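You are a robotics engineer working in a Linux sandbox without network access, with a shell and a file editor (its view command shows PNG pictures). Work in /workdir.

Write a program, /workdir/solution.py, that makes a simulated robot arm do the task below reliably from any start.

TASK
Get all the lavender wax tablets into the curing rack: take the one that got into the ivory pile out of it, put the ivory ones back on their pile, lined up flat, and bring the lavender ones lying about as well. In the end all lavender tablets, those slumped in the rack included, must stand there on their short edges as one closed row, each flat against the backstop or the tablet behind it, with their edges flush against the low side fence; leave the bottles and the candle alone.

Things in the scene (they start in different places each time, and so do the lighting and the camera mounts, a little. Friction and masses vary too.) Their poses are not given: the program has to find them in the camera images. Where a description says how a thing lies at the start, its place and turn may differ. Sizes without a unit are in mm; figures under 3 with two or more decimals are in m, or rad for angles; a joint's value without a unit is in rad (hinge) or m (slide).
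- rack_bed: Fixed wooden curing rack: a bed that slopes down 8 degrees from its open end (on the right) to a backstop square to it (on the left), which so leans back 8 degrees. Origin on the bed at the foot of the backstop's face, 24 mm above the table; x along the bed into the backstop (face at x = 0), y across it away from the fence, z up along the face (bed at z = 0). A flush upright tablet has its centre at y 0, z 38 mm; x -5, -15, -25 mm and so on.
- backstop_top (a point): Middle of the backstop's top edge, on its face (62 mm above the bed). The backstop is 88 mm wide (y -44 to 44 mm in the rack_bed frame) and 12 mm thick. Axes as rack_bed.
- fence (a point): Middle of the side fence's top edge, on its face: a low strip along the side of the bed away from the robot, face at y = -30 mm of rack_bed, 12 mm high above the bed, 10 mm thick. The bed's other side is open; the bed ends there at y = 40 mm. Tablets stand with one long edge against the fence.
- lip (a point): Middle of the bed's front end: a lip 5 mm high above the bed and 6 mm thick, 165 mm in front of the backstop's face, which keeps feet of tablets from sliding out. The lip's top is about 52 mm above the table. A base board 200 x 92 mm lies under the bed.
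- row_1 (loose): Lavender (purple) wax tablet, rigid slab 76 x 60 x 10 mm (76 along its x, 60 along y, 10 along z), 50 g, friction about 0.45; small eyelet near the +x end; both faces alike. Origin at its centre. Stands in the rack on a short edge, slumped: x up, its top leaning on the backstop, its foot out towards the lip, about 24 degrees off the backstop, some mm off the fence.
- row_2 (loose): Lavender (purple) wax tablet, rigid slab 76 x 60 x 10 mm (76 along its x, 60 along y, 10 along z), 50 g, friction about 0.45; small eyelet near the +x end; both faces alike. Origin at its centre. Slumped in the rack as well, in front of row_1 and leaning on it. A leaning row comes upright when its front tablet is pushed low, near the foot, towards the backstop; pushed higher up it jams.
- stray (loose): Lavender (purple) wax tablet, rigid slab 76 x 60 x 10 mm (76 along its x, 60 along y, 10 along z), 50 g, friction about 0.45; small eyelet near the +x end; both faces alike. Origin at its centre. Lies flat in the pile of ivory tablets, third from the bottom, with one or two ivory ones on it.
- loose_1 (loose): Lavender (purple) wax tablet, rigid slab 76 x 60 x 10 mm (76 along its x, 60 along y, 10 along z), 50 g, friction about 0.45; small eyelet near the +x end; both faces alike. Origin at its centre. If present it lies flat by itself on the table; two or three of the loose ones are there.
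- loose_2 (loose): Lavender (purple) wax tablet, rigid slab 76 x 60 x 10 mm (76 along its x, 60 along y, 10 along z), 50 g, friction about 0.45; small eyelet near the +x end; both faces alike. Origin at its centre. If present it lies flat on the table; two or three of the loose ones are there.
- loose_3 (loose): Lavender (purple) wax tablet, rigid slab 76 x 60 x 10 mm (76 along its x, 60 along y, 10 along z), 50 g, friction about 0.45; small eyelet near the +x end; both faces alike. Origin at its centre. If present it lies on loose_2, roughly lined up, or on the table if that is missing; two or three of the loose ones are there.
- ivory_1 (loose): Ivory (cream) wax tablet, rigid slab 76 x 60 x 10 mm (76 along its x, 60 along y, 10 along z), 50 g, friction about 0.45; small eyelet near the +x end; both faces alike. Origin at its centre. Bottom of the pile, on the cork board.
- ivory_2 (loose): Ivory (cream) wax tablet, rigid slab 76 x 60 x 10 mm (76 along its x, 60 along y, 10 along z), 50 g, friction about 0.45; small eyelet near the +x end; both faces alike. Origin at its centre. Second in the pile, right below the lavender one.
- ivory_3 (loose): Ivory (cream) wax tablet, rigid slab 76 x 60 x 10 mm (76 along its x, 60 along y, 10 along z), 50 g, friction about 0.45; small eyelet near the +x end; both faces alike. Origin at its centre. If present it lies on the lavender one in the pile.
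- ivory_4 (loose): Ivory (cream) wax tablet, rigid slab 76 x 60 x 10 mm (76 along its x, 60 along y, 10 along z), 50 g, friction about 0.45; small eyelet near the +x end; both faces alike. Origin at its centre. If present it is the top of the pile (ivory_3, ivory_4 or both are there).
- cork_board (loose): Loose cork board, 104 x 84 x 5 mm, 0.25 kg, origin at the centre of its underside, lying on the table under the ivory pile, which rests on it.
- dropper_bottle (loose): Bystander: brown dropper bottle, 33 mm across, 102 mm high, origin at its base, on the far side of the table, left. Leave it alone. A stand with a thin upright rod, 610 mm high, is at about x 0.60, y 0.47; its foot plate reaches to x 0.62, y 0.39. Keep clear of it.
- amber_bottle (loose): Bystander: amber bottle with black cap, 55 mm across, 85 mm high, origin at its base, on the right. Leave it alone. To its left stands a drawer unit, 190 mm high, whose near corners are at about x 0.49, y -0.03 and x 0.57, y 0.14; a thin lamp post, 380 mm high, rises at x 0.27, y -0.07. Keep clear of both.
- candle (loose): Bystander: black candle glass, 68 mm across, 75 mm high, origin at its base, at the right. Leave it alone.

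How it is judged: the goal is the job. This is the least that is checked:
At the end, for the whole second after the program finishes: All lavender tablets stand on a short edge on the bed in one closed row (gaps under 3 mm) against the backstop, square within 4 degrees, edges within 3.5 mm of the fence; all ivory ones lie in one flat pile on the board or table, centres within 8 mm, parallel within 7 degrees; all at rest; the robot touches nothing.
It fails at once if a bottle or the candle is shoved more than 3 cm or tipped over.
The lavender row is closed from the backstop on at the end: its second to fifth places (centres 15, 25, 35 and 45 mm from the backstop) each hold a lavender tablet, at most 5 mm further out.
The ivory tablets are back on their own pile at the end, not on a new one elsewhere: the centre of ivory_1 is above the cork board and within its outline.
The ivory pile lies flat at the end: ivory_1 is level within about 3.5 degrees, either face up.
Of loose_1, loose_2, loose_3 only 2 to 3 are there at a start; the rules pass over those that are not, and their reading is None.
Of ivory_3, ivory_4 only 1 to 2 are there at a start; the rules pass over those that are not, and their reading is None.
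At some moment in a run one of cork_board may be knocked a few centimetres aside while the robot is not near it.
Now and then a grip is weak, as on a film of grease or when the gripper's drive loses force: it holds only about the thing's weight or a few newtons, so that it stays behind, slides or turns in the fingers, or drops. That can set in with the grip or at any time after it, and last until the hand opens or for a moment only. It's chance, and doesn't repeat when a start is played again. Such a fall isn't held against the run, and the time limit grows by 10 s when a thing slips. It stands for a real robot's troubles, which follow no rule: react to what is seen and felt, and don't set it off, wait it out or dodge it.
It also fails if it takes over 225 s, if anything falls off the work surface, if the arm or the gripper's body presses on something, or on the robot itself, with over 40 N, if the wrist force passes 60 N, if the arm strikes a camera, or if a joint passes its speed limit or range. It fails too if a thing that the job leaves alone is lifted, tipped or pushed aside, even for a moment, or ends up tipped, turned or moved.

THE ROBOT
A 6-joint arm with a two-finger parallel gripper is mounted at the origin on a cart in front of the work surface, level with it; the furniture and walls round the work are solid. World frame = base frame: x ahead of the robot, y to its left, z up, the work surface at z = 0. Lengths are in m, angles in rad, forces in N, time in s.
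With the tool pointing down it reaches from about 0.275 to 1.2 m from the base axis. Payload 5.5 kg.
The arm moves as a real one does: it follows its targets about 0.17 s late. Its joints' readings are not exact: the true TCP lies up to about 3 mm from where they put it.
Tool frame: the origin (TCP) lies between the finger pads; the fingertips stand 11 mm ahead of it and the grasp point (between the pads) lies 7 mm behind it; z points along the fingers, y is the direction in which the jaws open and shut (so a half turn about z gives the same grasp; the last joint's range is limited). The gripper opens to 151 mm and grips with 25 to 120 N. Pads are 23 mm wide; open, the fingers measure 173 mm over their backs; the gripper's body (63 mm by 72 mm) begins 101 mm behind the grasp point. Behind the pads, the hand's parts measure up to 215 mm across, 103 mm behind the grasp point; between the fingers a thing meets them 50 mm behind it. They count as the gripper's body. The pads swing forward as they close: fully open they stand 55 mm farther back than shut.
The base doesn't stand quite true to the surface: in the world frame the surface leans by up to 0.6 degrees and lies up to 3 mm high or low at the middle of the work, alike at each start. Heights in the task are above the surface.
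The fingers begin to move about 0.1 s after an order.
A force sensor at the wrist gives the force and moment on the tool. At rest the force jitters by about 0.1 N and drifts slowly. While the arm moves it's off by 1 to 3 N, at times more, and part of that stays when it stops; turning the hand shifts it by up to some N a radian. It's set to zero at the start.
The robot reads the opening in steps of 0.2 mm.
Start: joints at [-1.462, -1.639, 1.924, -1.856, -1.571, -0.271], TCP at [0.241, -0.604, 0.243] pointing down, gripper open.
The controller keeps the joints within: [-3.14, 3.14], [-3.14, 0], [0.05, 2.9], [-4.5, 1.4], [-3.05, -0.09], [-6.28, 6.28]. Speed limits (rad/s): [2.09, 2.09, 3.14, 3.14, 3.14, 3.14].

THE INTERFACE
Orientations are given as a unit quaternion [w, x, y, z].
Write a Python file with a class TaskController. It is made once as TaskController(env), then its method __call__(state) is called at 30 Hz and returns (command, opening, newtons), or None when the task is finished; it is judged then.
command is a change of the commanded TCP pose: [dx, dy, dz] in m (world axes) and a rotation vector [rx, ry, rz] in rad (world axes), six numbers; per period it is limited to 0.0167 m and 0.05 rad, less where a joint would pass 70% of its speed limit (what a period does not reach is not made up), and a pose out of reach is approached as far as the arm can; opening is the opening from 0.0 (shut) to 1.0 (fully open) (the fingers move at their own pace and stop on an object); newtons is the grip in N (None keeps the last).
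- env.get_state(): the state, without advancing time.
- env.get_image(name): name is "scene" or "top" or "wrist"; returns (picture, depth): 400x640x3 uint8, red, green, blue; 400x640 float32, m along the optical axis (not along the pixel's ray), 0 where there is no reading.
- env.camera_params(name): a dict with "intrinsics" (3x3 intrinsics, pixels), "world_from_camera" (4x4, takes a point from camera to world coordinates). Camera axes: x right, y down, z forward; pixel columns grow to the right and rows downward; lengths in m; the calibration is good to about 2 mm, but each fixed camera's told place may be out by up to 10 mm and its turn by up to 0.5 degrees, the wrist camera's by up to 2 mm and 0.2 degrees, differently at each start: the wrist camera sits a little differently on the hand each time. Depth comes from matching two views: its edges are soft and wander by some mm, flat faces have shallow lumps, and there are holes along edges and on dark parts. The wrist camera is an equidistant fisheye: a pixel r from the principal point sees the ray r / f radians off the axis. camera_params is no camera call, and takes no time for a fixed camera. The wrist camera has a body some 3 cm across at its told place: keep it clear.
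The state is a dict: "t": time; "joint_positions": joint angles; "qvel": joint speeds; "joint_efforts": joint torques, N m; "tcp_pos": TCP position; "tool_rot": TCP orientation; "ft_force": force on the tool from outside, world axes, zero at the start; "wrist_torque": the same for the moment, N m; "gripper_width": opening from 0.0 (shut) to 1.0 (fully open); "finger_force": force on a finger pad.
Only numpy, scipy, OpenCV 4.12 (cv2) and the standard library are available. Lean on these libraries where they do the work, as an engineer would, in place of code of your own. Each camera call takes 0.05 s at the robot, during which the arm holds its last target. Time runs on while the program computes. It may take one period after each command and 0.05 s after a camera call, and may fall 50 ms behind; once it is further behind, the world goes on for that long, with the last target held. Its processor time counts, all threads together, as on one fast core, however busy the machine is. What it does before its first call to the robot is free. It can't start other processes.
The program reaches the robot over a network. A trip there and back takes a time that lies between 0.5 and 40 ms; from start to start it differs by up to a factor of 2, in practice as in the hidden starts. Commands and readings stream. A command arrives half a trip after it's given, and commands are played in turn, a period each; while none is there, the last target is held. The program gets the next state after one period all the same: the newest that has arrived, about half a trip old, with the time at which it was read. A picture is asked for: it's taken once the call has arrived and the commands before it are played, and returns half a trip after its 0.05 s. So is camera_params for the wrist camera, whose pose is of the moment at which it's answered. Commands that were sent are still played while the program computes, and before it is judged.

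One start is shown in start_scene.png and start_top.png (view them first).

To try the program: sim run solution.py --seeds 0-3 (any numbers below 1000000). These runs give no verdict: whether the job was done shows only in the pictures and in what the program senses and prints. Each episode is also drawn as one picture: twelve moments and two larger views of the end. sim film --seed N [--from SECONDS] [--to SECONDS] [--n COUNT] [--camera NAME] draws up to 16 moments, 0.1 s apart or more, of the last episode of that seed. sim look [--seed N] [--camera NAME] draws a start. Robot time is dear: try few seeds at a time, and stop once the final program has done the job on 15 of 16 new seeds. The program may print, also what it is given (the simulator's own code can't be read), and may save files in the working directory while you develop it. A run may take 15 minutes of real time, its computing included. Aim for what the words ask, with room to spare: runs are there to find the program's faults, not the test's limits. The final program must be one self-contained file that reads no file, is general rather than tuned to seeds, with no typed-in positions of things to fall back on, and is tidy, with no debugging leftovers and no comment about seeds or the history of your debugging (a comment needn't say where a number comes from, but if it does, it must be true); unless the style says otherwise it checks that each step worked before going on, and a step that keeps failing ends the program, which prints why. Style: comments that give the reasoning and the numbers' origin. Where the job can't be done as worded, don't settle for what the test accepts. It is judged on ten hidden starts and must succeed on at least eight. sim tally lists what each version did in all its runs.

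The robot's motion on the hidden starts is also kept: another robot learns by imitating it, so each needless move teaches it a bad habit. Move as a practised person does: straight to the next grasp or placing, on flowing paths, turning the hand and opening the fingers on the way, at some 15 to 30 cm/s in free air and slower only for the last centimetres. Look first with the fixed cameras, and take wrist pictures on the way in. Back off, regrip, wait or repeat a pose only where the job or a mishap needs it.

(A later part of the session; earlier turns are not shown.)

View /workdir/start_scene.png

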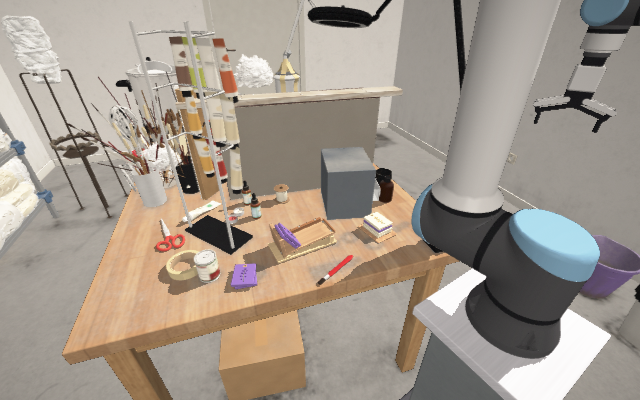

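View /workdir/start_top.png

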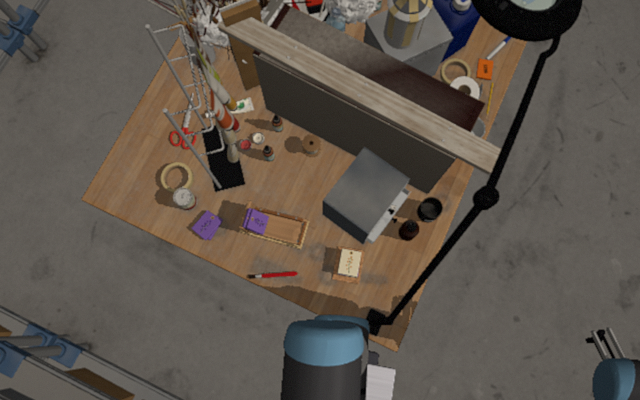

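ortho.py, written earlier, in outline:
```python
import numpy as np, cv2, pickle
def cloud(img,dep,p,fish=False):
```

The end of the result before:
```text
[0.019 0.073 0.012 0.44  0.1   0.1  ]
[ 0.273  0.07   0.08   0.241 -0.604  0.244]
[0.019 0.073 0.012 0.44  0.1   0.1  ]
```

```bash
cd /workdir; sim run e3.py --seeds 1; python3 - <<'E'
import pickle,cv2,numpy as np
ims=[cv2.resize(pickle.load(open(f'/workdir/ex/{n}.pkl','rb'))[0][0],None,fx=1.5,fy=1.5) for n in('rack_hi','rack_lo','rack_closed','loose','pile','down')]
cv2.imwrite('/workdir/pics/w2.png',np.vstack([np.hstack(ims[i:i+2]) for i in(0,2,4)])[...,::-1])
E
```

View /workdir/pics/w2.png

```text
seed 1: stopped at 24.11 s: the force at the wrist passed 60 N (24.11 s)
  peaks (forces smoothed over 0.04 s; joint_speed as a share of its limit): {'wrist_N': 60.67, 'joint_speed': 0.36}
  printed:
    rack_hi 10.7667 10.8333 10.8333
    rack_lo 12.1667 12.225 12.2333
    rack_closed 13.5333 13.6 13.6
    loose 16.2667 16.325 16.3333
    pile 19.2333 19.2917 19.3
    contact [0.5350625  0.25000491 0.00748464] [-11.08739028  -1.73843665  24.73294325]
seed 1 drawn, picture: /workdir/pics/film_34_1.png
1 run
Traceback (most recent call last):
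  File "<stdin>", line 2, in <module>
FileNotFoundError: [Errno 2] No such file or directory: '/workdir/ex/down.pkl'
```

```text
The path /workdir/pics/w2.png does not exist. Please provide a valid path.
```

```bash
cd /workdir; python3 - <<'E'
import pickle,cv2,numpy as np
np.set_printoptions(precision=4,suppress=True,linewidth=200)
ims=[cv2.resize(pickle.load(open(f'/workdir/ex/{n}.pkl','rb'))[0][0],None,fx=1.5,fy=1.5) for n in('rack_hi','rack_lo','rack_closed','loose','pile','lamp')]
cv2.imwrite('/workdir/pics/w2.png',np.vstack([np.hstack(ims[i:i+2]) for i in(0,2,4)])[...,::-1])
L=pickle.load(open('ex/log.pkl','rb'))
for l in L[-60:]:print(l[0]['t'],l[0]['tcp_pos'],l[1][:3,3],l[0]['ft_force'],l[3])
for l in [l for l in L if l[3]=='g0'][:30]:print(l[0]['t'],l[0]['tcp_pos'],l[1][:3,3],round(l[0]['gripper_width'],3),l[0]['finger_force'])
E
```

View /workdir/pics/w2.png

```text
20.3333 [0.4792 0.1972 0.1196] [0.4886 0.2215 0.1243] [-4.723   2.7954 -0.2787] g55
20.3667 [0.4812 0.2021 0.1206] [0.4902 0.2256 0.1251] [-4.3564  2.4881  0.3966] g55
20.4 [0.4831 0.2068 0.1215] [0.4918 0.2294 0.1259] [-5.2219  2.3662 -0.3933] g55
20.4333 [0.4849 0.2114 0.1225] [0.4932 0.233  0.1266] [-4.0599  3.1761 -0.7471] g55
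20.4667 [0.4866 0.2159 0.1233] [0.4945 0.2364 0.1273] [-4.1996  2.4074 -0.5818] g55
20.5 [0.4883 0.2201 0.1242] [0.4957 0.2394 0.1279] [-4.3355  2.9461 -0.0174] g55
20.5333 [0.4899 0.2241 0.125 ] [0.4968 0.2421 0.1284] [-4.2144  2.8591  0.5228] g55
20.5667 [0.4914 0.2279 0.1257] [0.4978 0.2444 0.1289] [-4.6311  2.0981 -0.0465] g55
20.6 [0.4928 0.2315 0.1264] [0.4985 0.2463 0.1293] [-5.3283  2.1038 -0.1972] g55
20.6333 [0.4941 0.2347 0.1271] [0.4992 0.2479 0.1296] [-4.6918  1.9558  0.0275] g55
20.6667 [0.4953 0.2377 0.1277] [0.4996 0.2491 0.1298] [-4.6988  2.5215  0.1663] g55
20.7 [0.4963 0.2403 0.1282] [0.4999 0.2498 0.13  ] [-3.9857  2.7598  0.6813] g55
20.7333 [0.4972 0.2426 0.1286] [0.5  0.25 0.13] [-4.4505  2.5036  0.2057] g55
20.7667 [0.4979 0.2445 0.129 ] [0.5006 0.25   0.1298] [-4.5311  2.2657  0.1523] g55
20.8 [0.4985 0.2461 0.1293] [0.5022 0.25   0.1294] [-4.3885  1.9817  0.048 ] g55
20.8333 [0.4991 0.2472 0.1295] [0.5047 0.25   0.1286] [-5.0355  1.9452  0.1601] g55
20.8667 [0.4998 0.248  0.1295] [0.5079 0.25   0.1277] [-5.2609  1.8068 -0.3671] g55
20.9 [0.5009 0.2487 0.1294] [0.5115 0.25   0.1267] [-5.4785  1.3329 -0.312 ] g55
20.9333 [0.5024 0.2491 0.129 ] [0.5155 0.25   0.1256] [-5.3366  1.8184  0.0817] g55
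20.9667 [0.5044 0.2494 0.1286] [0.5195 0.25   0.1244] [-5.3006  1.7925  0.1782] g55
21.0 [0.5069 0.2495 0.128 ] [0.5235 0.25   0.1233] [-5.2749  2.243   0.0471] g55
21.0333 [0.5098 0.2497 0.1272] [0.5271 0.25   0.1223] [-5.5095  1.981  -0.2521] g55
21.0667 [0.513  0.2498 0.1264] [0.5303 0.25   0.1214] [-5.0742  1.6564  0.2752] g55
21.1 [0.5164 0.2499 0.1254] [0.5328 0.25   0.1206] [-4.6385  1.8185 -0.331 ] g55
21.1333 [0.5197 0.2499 0.1245] [0.5344 0.25   0.1202] [-4.6196  2.2515 -0.5644] g55
21.1667 [0.523  0.25   0.1236] [0.535 0.25  0.12 ] [-3.8944  1.8113 -0.5626] g55
21.2 [0.5259 0.25   0.1227] [0.535 0.25  0.119] [-3.8898  2.2917 -0.9124] 
21.2333 [0.5283 0.25   0.122 ] [0.535  0.25   0.1163] [-4.3361  2.1026 -0.1948] 
21.2667 [0.5303 0.25   0.1212] [0.535  0.25   0.1121] [-3.8012  2.347   0.0758] 
21.3 [0.5318 0.25   0.1202] [0.535  0.25   0.1066] [-3.882   2.0542  1.1614] 
21.3333 [0.5329 0.25   0.1185] [0.535 0.25  0.1  ] [-4.2176  2.0388  1.4439] 
21.3667 [0.5338 0.25   0.1161] [0.535  0.25   0.0926] [-4.1408  1.6621  1.7771] 
21.4 [0.5344 0.2501 0.1127] [0.535  0.25   0.0846] [-4.6065  1.4227  1.8393] 
21.4333 [0.5348 0.2501 0.1083] [0.535  0.25   0.0762] [-4.3639  1.6621  1.7519] 
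21.4667 [0.5351 0.2501 0.103 ] [0.535  0.25   0.0678] [-4.6521  1.5237  1.5777] 
21.5 [0.5353 0.2501 0.0969] [0.535  0.25   0.0594] [-4.8687  1.7696  0.9061] 
21.5333 [0.5355 0.2501 0.0901] [0.535  0.25   0.0514] [-5.0715  2.1658  1.4001] 
21.5667 [0.5356 0.2501 0.0828] [0.535 0.25  0.044] [-4.9801  1.0545  0.6248] 
21.6 [0.5356 0.2501 0.0752] [0.535  0.25   0.0374] [-5.6217  1.2286  0.2078] 
21.6333 [0.5356 0.2501 0.0676] [0.535  0.25   0.0319] [-4.1742  1.6504 -0.1451] 
21.6667 [0.5355 0.2501 0.0601] [0.535  0.25   0.0277] [-4.6527  1.8075 -0.0301] 
21.7 [0.5354 0.2501 0.053 ] [0.535 0.25  0.025] [-4.6795  1.7367 -0.4193] 
21.7333 [0.5353 0.25   0.0464] [0.535 0.25  0.024] [-4.3191  1.1467 -0.1883] 
21.7667 [0.5351 0.25   0.0407] [0.535 0.25  0.024] [-4.3205  1.605  -1.4016] probe0
21.8 [0.5349 0.25   0.036 ] [0.535 0.25  0.024] [-4.6834  2.0711 -1.2963] probe0
21.8333 [0.5348 0.2499 0.0324] [0.535 0.25  0.024] [-4.5732  2.0062 -0.8488] probe0
21.8667 [0.5347 0.2499 0.0299] [0.535 0.25  0.024] [-5.036   1.271  -0.8637] probe0
21.9 [0.5347 0.2499 0.028 ] [0.535 0.25  0.024] [-5.219   1.5081 -0.6419] probe0
21.9333 [0.5347 0.2499 0.0267] [0.535 0.25  0.024] [-4.9087  1.7596 -0.9265] probe0
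21.9667 [0.5347 0.2499 0.0258] [0.535 0.25  0.024] [-5.0281  1.7128 -0.8996] probe0
22.0 [0.5348 0.25   0.0252] [0.535 0.25  0.024] [-4.7078  1.6382 -0.5233] probe0
22.0333 [0.5349 0.25   0.0248] [0.535 0.25  0.024] [-4.577   1.9599 -0.6367] probe0
22.0667 [0.5349 0.25   0.0246] [0.535 0.25  0.024] [-4.1327  1.8826 -0.1421] probe0
22.1 [0.5349 0.25   0.0244] [0.535 0.25  0.024] [-4.481   1.9499  0.0043] probe0
22.1333 [0.5349 0.25   0.0243] [0.535 0.25  0.024] [-4.4592  1.991  -0.2489] probe0
22.1667 [0.535  0.25   0.0242] [0.535  0.25   0.0237] [-4.4114  1.8689  0.0524] probe0
22.2 [0.535  0.25   0.0241] [0.535  0.25   0.0233] [-4.6375  1.6319  0.3106] probe0
22.2333 [0.535 0.25  0.024] [0.535 0.25  0.023] [-4.3584  1.7401  0.0647] probe0
22.2667 [0.535  0.25   0.0239] [0.535  0.25   0.0227] [-4.2501  1.669   0.0838] probe0
22.3 [0.535  0.25   0.0237] [0.535  0.25   0.0223] [-4.4874  1.8422  0.3692] probe0
12.2667 [0.45  0.28  0.115] [0.45  0.28  0.115] 0.55 0.0
12.3 [0.45  0.28  0.115] [0.45  0.28  0.115] 0.55 0.0
12.3333 [0.45  0.28  0.115] [0.45  0.28  0.115] 0.55 0.0
12.3667 [0.45  0.28  0.115] [0.45  0.28  0.115] 0.532 0.0
12.4 [0.45  0.28  0.115] [0.45  0.28  0.115] 0.5 0.0
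12.4333 [0.45  0.28  0.115] [0.45  0.28  0.115] 0.463 0.0
12.4667 [0.45  0.28  0.115] [0.45  0.28  0.115] 0.428 0.0
12.5 [0.45  0.28  0.115] [0.45  0.28  0.115] 0.393 0.0
12.5333 [0.45  0.28  0.115] [0.45  0.28  0.115] 0.358 0.0
12.5667 [0.45  0.28  0.115] [0.45  0.28  0.115] 0.322 0.0
12.6 [0.45  0.28  0.115] [0.45  0.28  0.115] 0.287 0.0
12.6333 [0.45  0.28  0.115] [0.45  0.28  0.115] 0.252 0.0
12.6667 [0.45  0.28  0.115] [0.45  0.28  0.115] 0.216 0.0
12.7 [0.45  0.28  0.115] [0.45  0.28  0.115] 0.181 0.0
12.7333 [0.45  0.28  0.115] [0.45  0.28  0.115] 0.146 0.0
12.7667 [0.45  0.28  0.115] [0.45  0.28  0.115] 0.11 0.0
12.8 [0.45  0.28  0.115] [0.45  0.28  0.115] 0.075 0.0
12.8333 [0.45  0.28  0.115] [0.45  0.28  0.115] 0.04 0.0
12.8667 [0.45  0.28  0.115] [0.45  0.28  0.115] 0.007 0.0
12.9 [0.45  0.28  0.115] [0.45  0.28  0.115] 0.001 0.0
12.9333 [0.45  0.28  0.115] [0.45  0.28  0.115] 0.0 0.0
12.9667 [0.45  0.28  0.115] [0.45  0.28  0.115] 0.0 0.0
13.0 [0.45  0.28  0.115] [0.45  0.28  0.115] 0.0 0.0
13.0333 [0.45  0.28  0.115] [0.45  0.28  0.115] 0.0 0.0
13.0667 [0.45  0.28  0.115] [0.45  0.28  0.115] 0.0 0.0
13.1 [0.45  0.28  0.115] [0.45  0.28  0.115] -0.0 0.0
13.1333 [0.45  0.28  0.115] [0.45  0.28  0.115] 0.0 0.0
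13.1667 [0.45  0.28  0.115] [0.45  0.28  0.115] 0.0 0.0
13.2 [0.45  0.28  0.115] [0.45  0.28  0.115] -0.0 0.0
13.2333 [0.45  0.28  0.115] [0.45  0.28  0.115] 0.0 0.0
```

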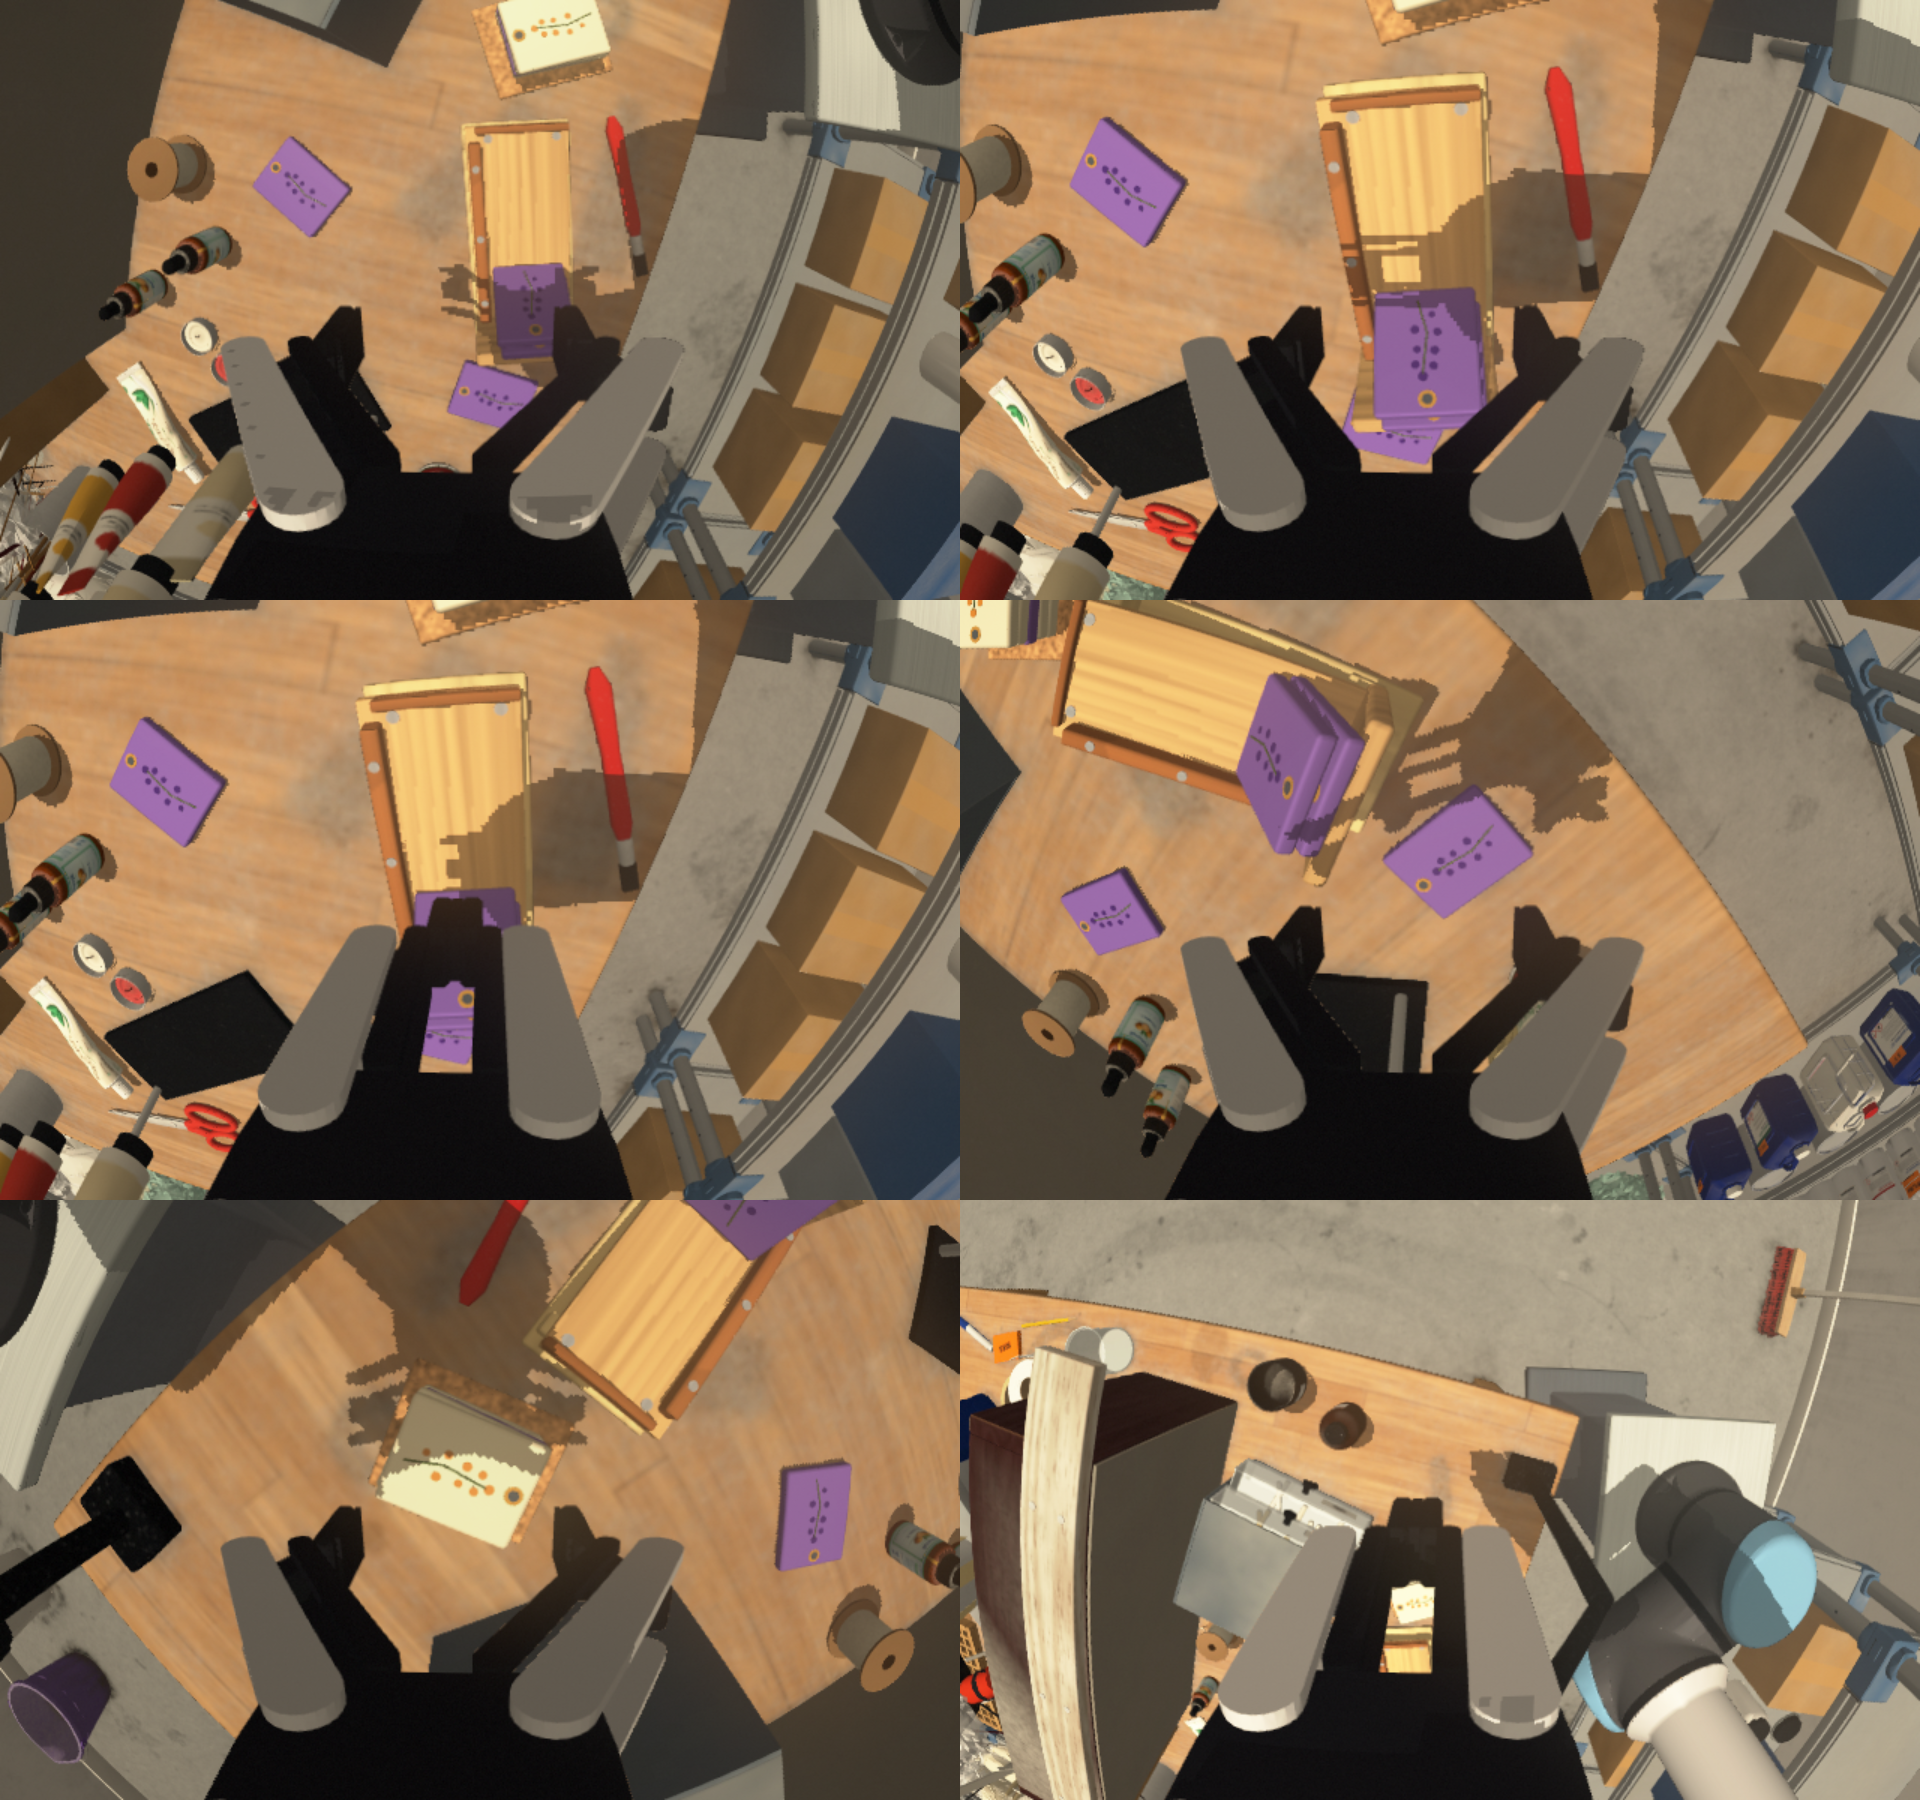

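```bash
cd /workdir; cat > a4.py <<'E'
from ortho import *
np.set_printoptions(precision=4,suppress=True,linewidth=200)
ims=[]
for n in('rack_hi','rack_lo','loose','pile'):
    im,p,st=pickle.load(open(f'ex/{n}.pkl','rb'));P=cloud(*im,p,True)
    m=(im[1]>0)&(abs(P[...,2]+.003)<.008)&(P[...,0]<.75)
    for i in range(4):
        A=np.c_[P[m][:,:2]-[.535,.25],np.ones(m.sum())];c=np.linalg.lstsq(A,P[m][:,2],rcond=None)[0]
        r=P[...,2]-(P[...,0]-.535)*c[0]-(P[...,1]-.25)*c[1]-c[2];m=m&(abs(r)<.004/(1+i*.3))
    print(n,c,r[m].std(),im[1][im[1]>0].min())
    v=cv2.applyColorMap(np.uint8(np.clip((r+.004)/.016*255,0,255)),cv2.COLORMAP_TURBO);v[im[1]==0]=0
    w=cv2.applyColorMap(np.uint8(np.clip((r)/.09*255,0,255)),cv2.COLORMAP_TURBO);w[im[1]==0]=0
    ims.append(np.hstack([im[0][...,::-1],v,w]))
cv2.imwrite('pics/h.png',np.vstack(ims))
ims=[]
for k in range(6):
    d=pickle.load(open(f'data/start{k}.pkl','rb'));I=d['wrist'][0]
    ims.append(cv2.resize(np.hstack([I[215:285,120:200],I[215:285,420:500]]),None,fx=5,fy=5,interpolation=cv2.INTER_NEAREST))
cv2.imwrite('pics/w.png',np.vstack([np.hstack(ims[i:i+2]) for i in(0,2,4)])[...,::-1])
E
timeout 100 python3 a4.py
```

View /workdir/pics/h.png

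View /workdir/pics/w.png

```text
rack_hi [ 0.0027 -0.0039 -0.0034] 0.000909401142115565 0.06610513
rack_lo [ 0.0026 -0.0032 -0.0027] 0.000826550980601643 0.06625783
loose [ 0.0028 -0.0042 -0.0026] 0.0008062521859353235 0.06621838
pile [ 0.0019 -0.0065 -0.0034] 0.0007741243439949986 0.066368274
```

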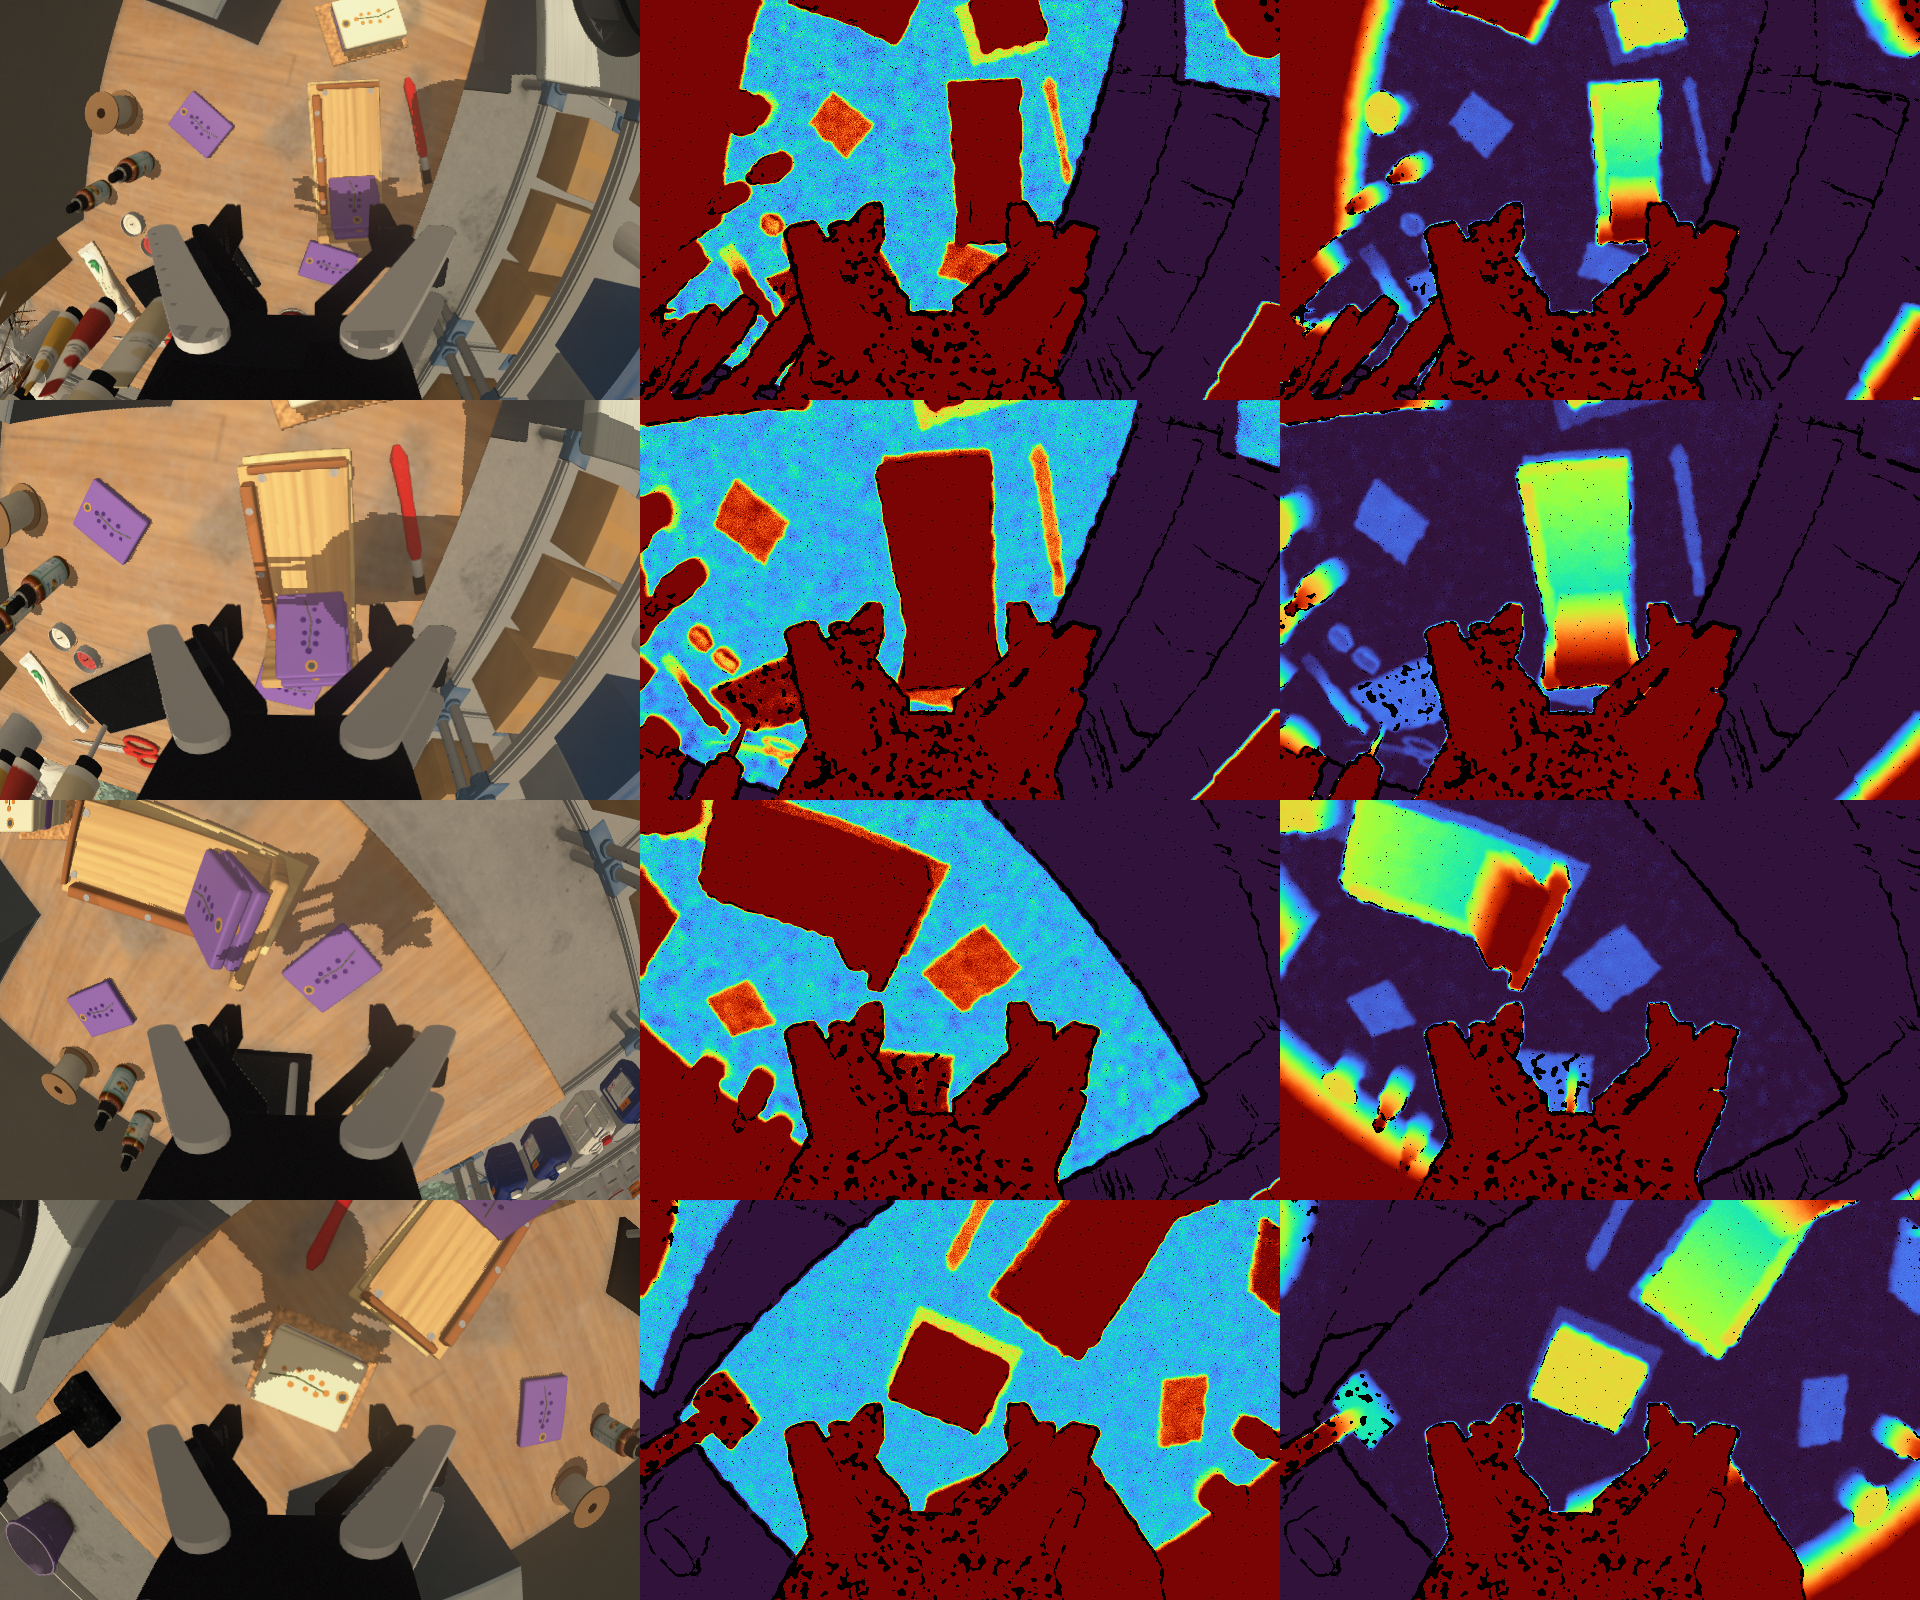

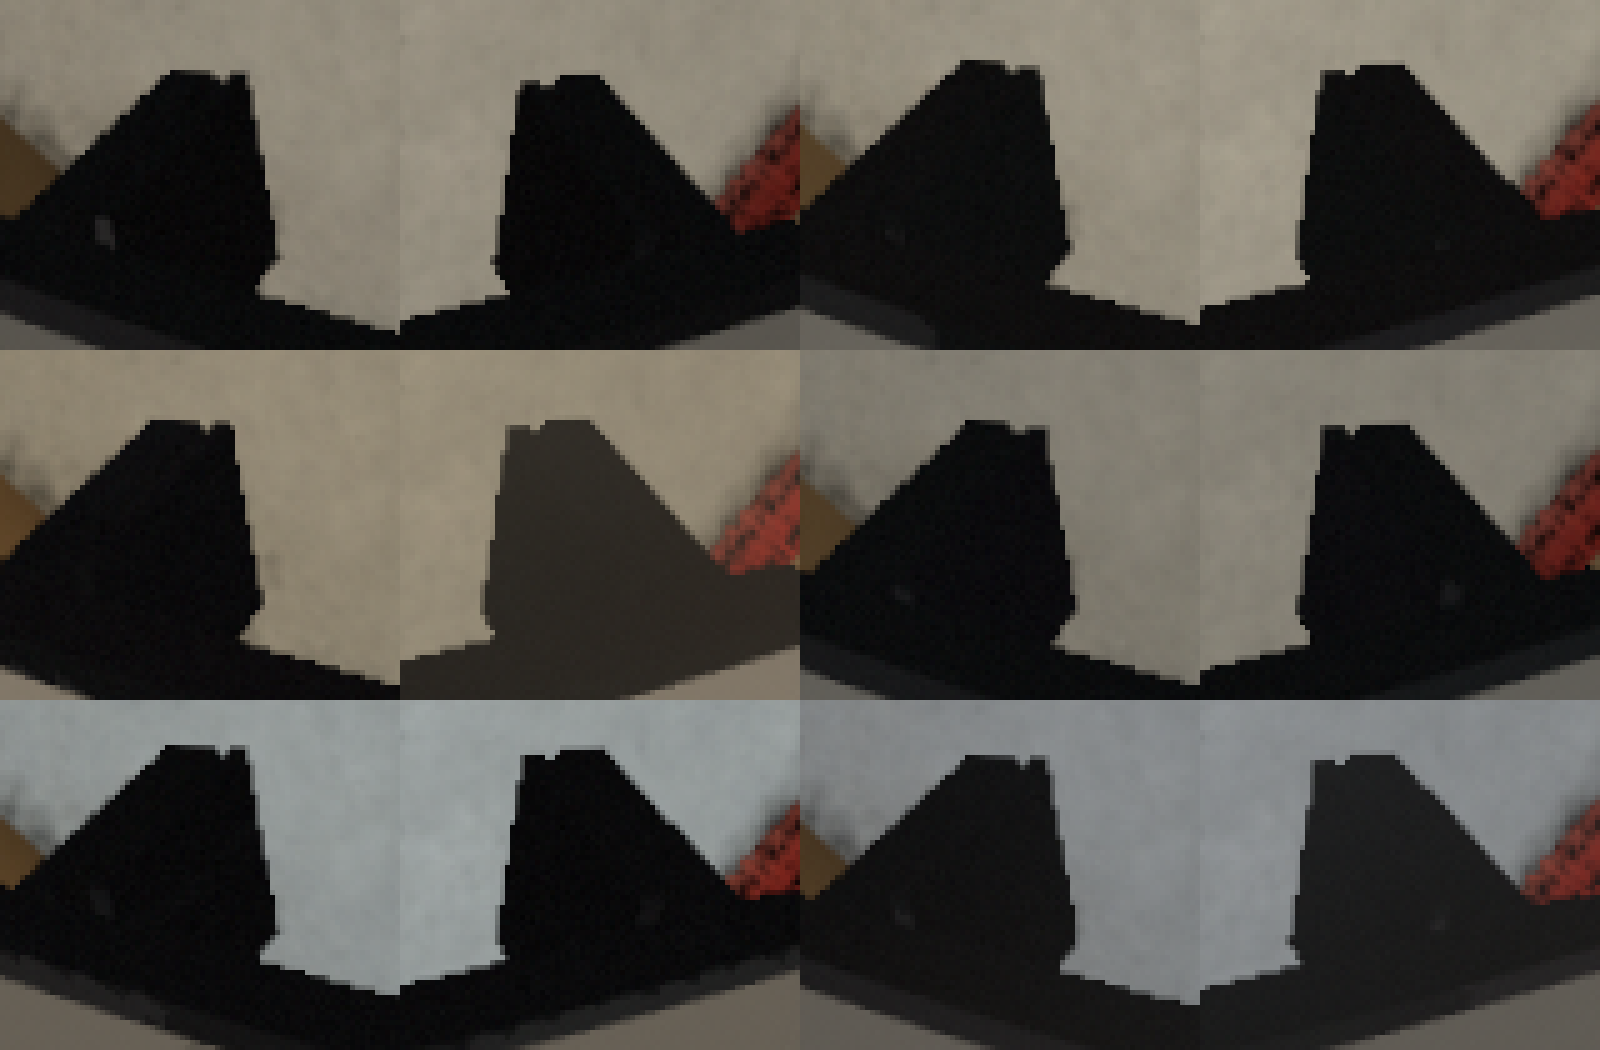

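```bash
cd /workdir; cat > a5.py <<'E'
from ortho import *
from scipy.spatial.transform import Rotation as R
np.set_printoptions(precision=4,suppress=True,linewidth=200)
LUT=cv2.applyColorMap(np.arange(256,dtype='u1')[None],cv2.COLORMAP_TURBO)[0]
def tp(st):
    T=np.eye(4);T[:3,:3]=R.from_quat(st['tool_rot'],scalar_first=True).as_matrix();T[:3,3]=st['tcp_pos'];return T
d=pickle.load(open('data/start1.pkl','rb'))
S=[(d['wrist'],d['wrist_p'],d['st'])]+[pickle.load(open(f'ex/{n}.pkl','rb')) for n in('rack_hi','lamp')]
ims=[]
for im,p,st in S:
    p=dict(p);p['world_from_camera']=np.linalg.inv(tp(st))@p['world_from_camera']
    P=cloud(*im,p,True)[im[1]>0];P=P[(abs(P[:,0])<.06)&(abs(P[:,1])<.14)&(P[:,2]<.03)]
    o=np.zeros((640,640),'u1')[...,None].repeat(3,2);P=P[np.argsort(P[:,0])]
    for a in(0,1):
      for b in(0,1): o[((.03-P[:,2])*2000).astype(int)+a,((P[:,1]+.16)*2000).astype(int)+b]=LUT[np.clip((P[:,0]+.01)/.05*255,0,255).astype(int)]
    for k in range(20,640,40): cv2.line(o,(0,k),(640,k),(70,70,70));cv2.line(o,(k+20,0),(k+20,640),(70,70,70));cv2.putText(o,'%d'%(30-k/2),(0,k),0,.35,(255,255,255));cv2.putText(o,'%d'%(k/2-150),(k+20,630),0,.35,(255,255,255))
    ims.append(o[:,:])
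    for z in np.arange(0,-.19,-.015):
        m=abs(P[:,2]-z)<.004
        if m.sum()>10: print(round(z,3),np.percentile(P[m,0],[50,95]),np.percentile(abs(P[m,1]),[2,98]))
    print()
top=np.hstack(ims)
ims=[]
for n in('rack_lo','pile'):
    im,p,st=pickle.load(open(f'ex/{n}.pkl','rb'));ims.append(cv2.resize(im[0][40:320,170:410] if n=='rack_lo' else im[0][0:280,240:560],None,fx=3.4,fy=3.4,interpolation=cv2.INTER_CUBIC)[...,::-1])
b=np.hstack(ims);b=np.pad(b,((0,0),(0,1920-b.shape[1]),(0,0)))
cv2.imwrite('pics/h.png',np.vstack([top,b]))
E
timeout 100 python3 a5.py
```

View /workdir/pics/h.png

```text
-0.015 [-0.0239 -0.0046] [0.0778 0.1158]
-0.03 [0.0003 0.0045] [0.0401 0.1243]
-0.045 [0.0044 0.0101] [0.0752 0.0977]
-0.06 [0.0056 0.0105] [0.0649 0.0927]
-0.075 [0.0087 0.0113] [0.0334 0.1286]
-0.09 [0.0113 0.0124] [0.0238 0.1261]
-0.105 [0.0111 0.0186] [0.0156 0.1117]
-0.12 [0.0152 0.0197] [0.0097 0.0977]
-0.135 [0.0186 0.0198] [0.001  0.0579]
-0.15 [0.0152 0.0161] [0.0007 0.0336]
-0.165 [0.0154 0.0163] [0.0252 0.0345]

0.0 [-0.0015  0.008 ] [0.04   0.0821]
-0.015 [0.0082 0.0103] [0.0389 0.0676]
-0.03 [0.0074 0.0103] [0.0385 0.0798]
-0.045 [0.0087 0.0115] [0.0353 0.0818]
-0.06 [0.0101 0.0173] [0.0324 0.0749]
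-0.075 [0.011 0.019] [0.0268 0.0699]
-0.09 [0.0119 0.0191] [0.0187 0.0608]
-0.105 [0.017 0.019] [0.0115 0.0517]
-0.12 [0.0184 0.0193] [0.0059 0.0442]
-0.135 [0.0179 0.0193] [0.0009 0.0349]
-0.15 [0.0147 0.0156] [0.0006 0.034 ]
-0.165 [0.015  0.0159] [0.0257 0.0349]

0.0 [0.0095 0.0102] [0.0003 0.0159]
-0.015 [0.0093 0.0109] [0.0003 0.0257]
-0.03 [0.0032 0.011 ] [0.0003 0.0186]
-0.045 [0.011  0.0166] [0.0056 0.0322]
-0.06 [0.0135 0.0191] [0.0073 0.033 ]
-0.075 [0.0179 0.0191] [0.0083 0.0355]
-0.09 [0.0181 0.0192] [0.0075 0.0346]
-0.105 [0.0182 0.0192] [0.008  0.0342]
-0.12 [0.0185 0.0194] [0.0053 0.0383]
-0.135 [0.0172 0.0192] [0.0008 0.0333]
-0.15 [0.0147 0.0156] [0.001 0.034]
-0.165 [0.0151 0.016 ] [0.0272 0.035 ]
```

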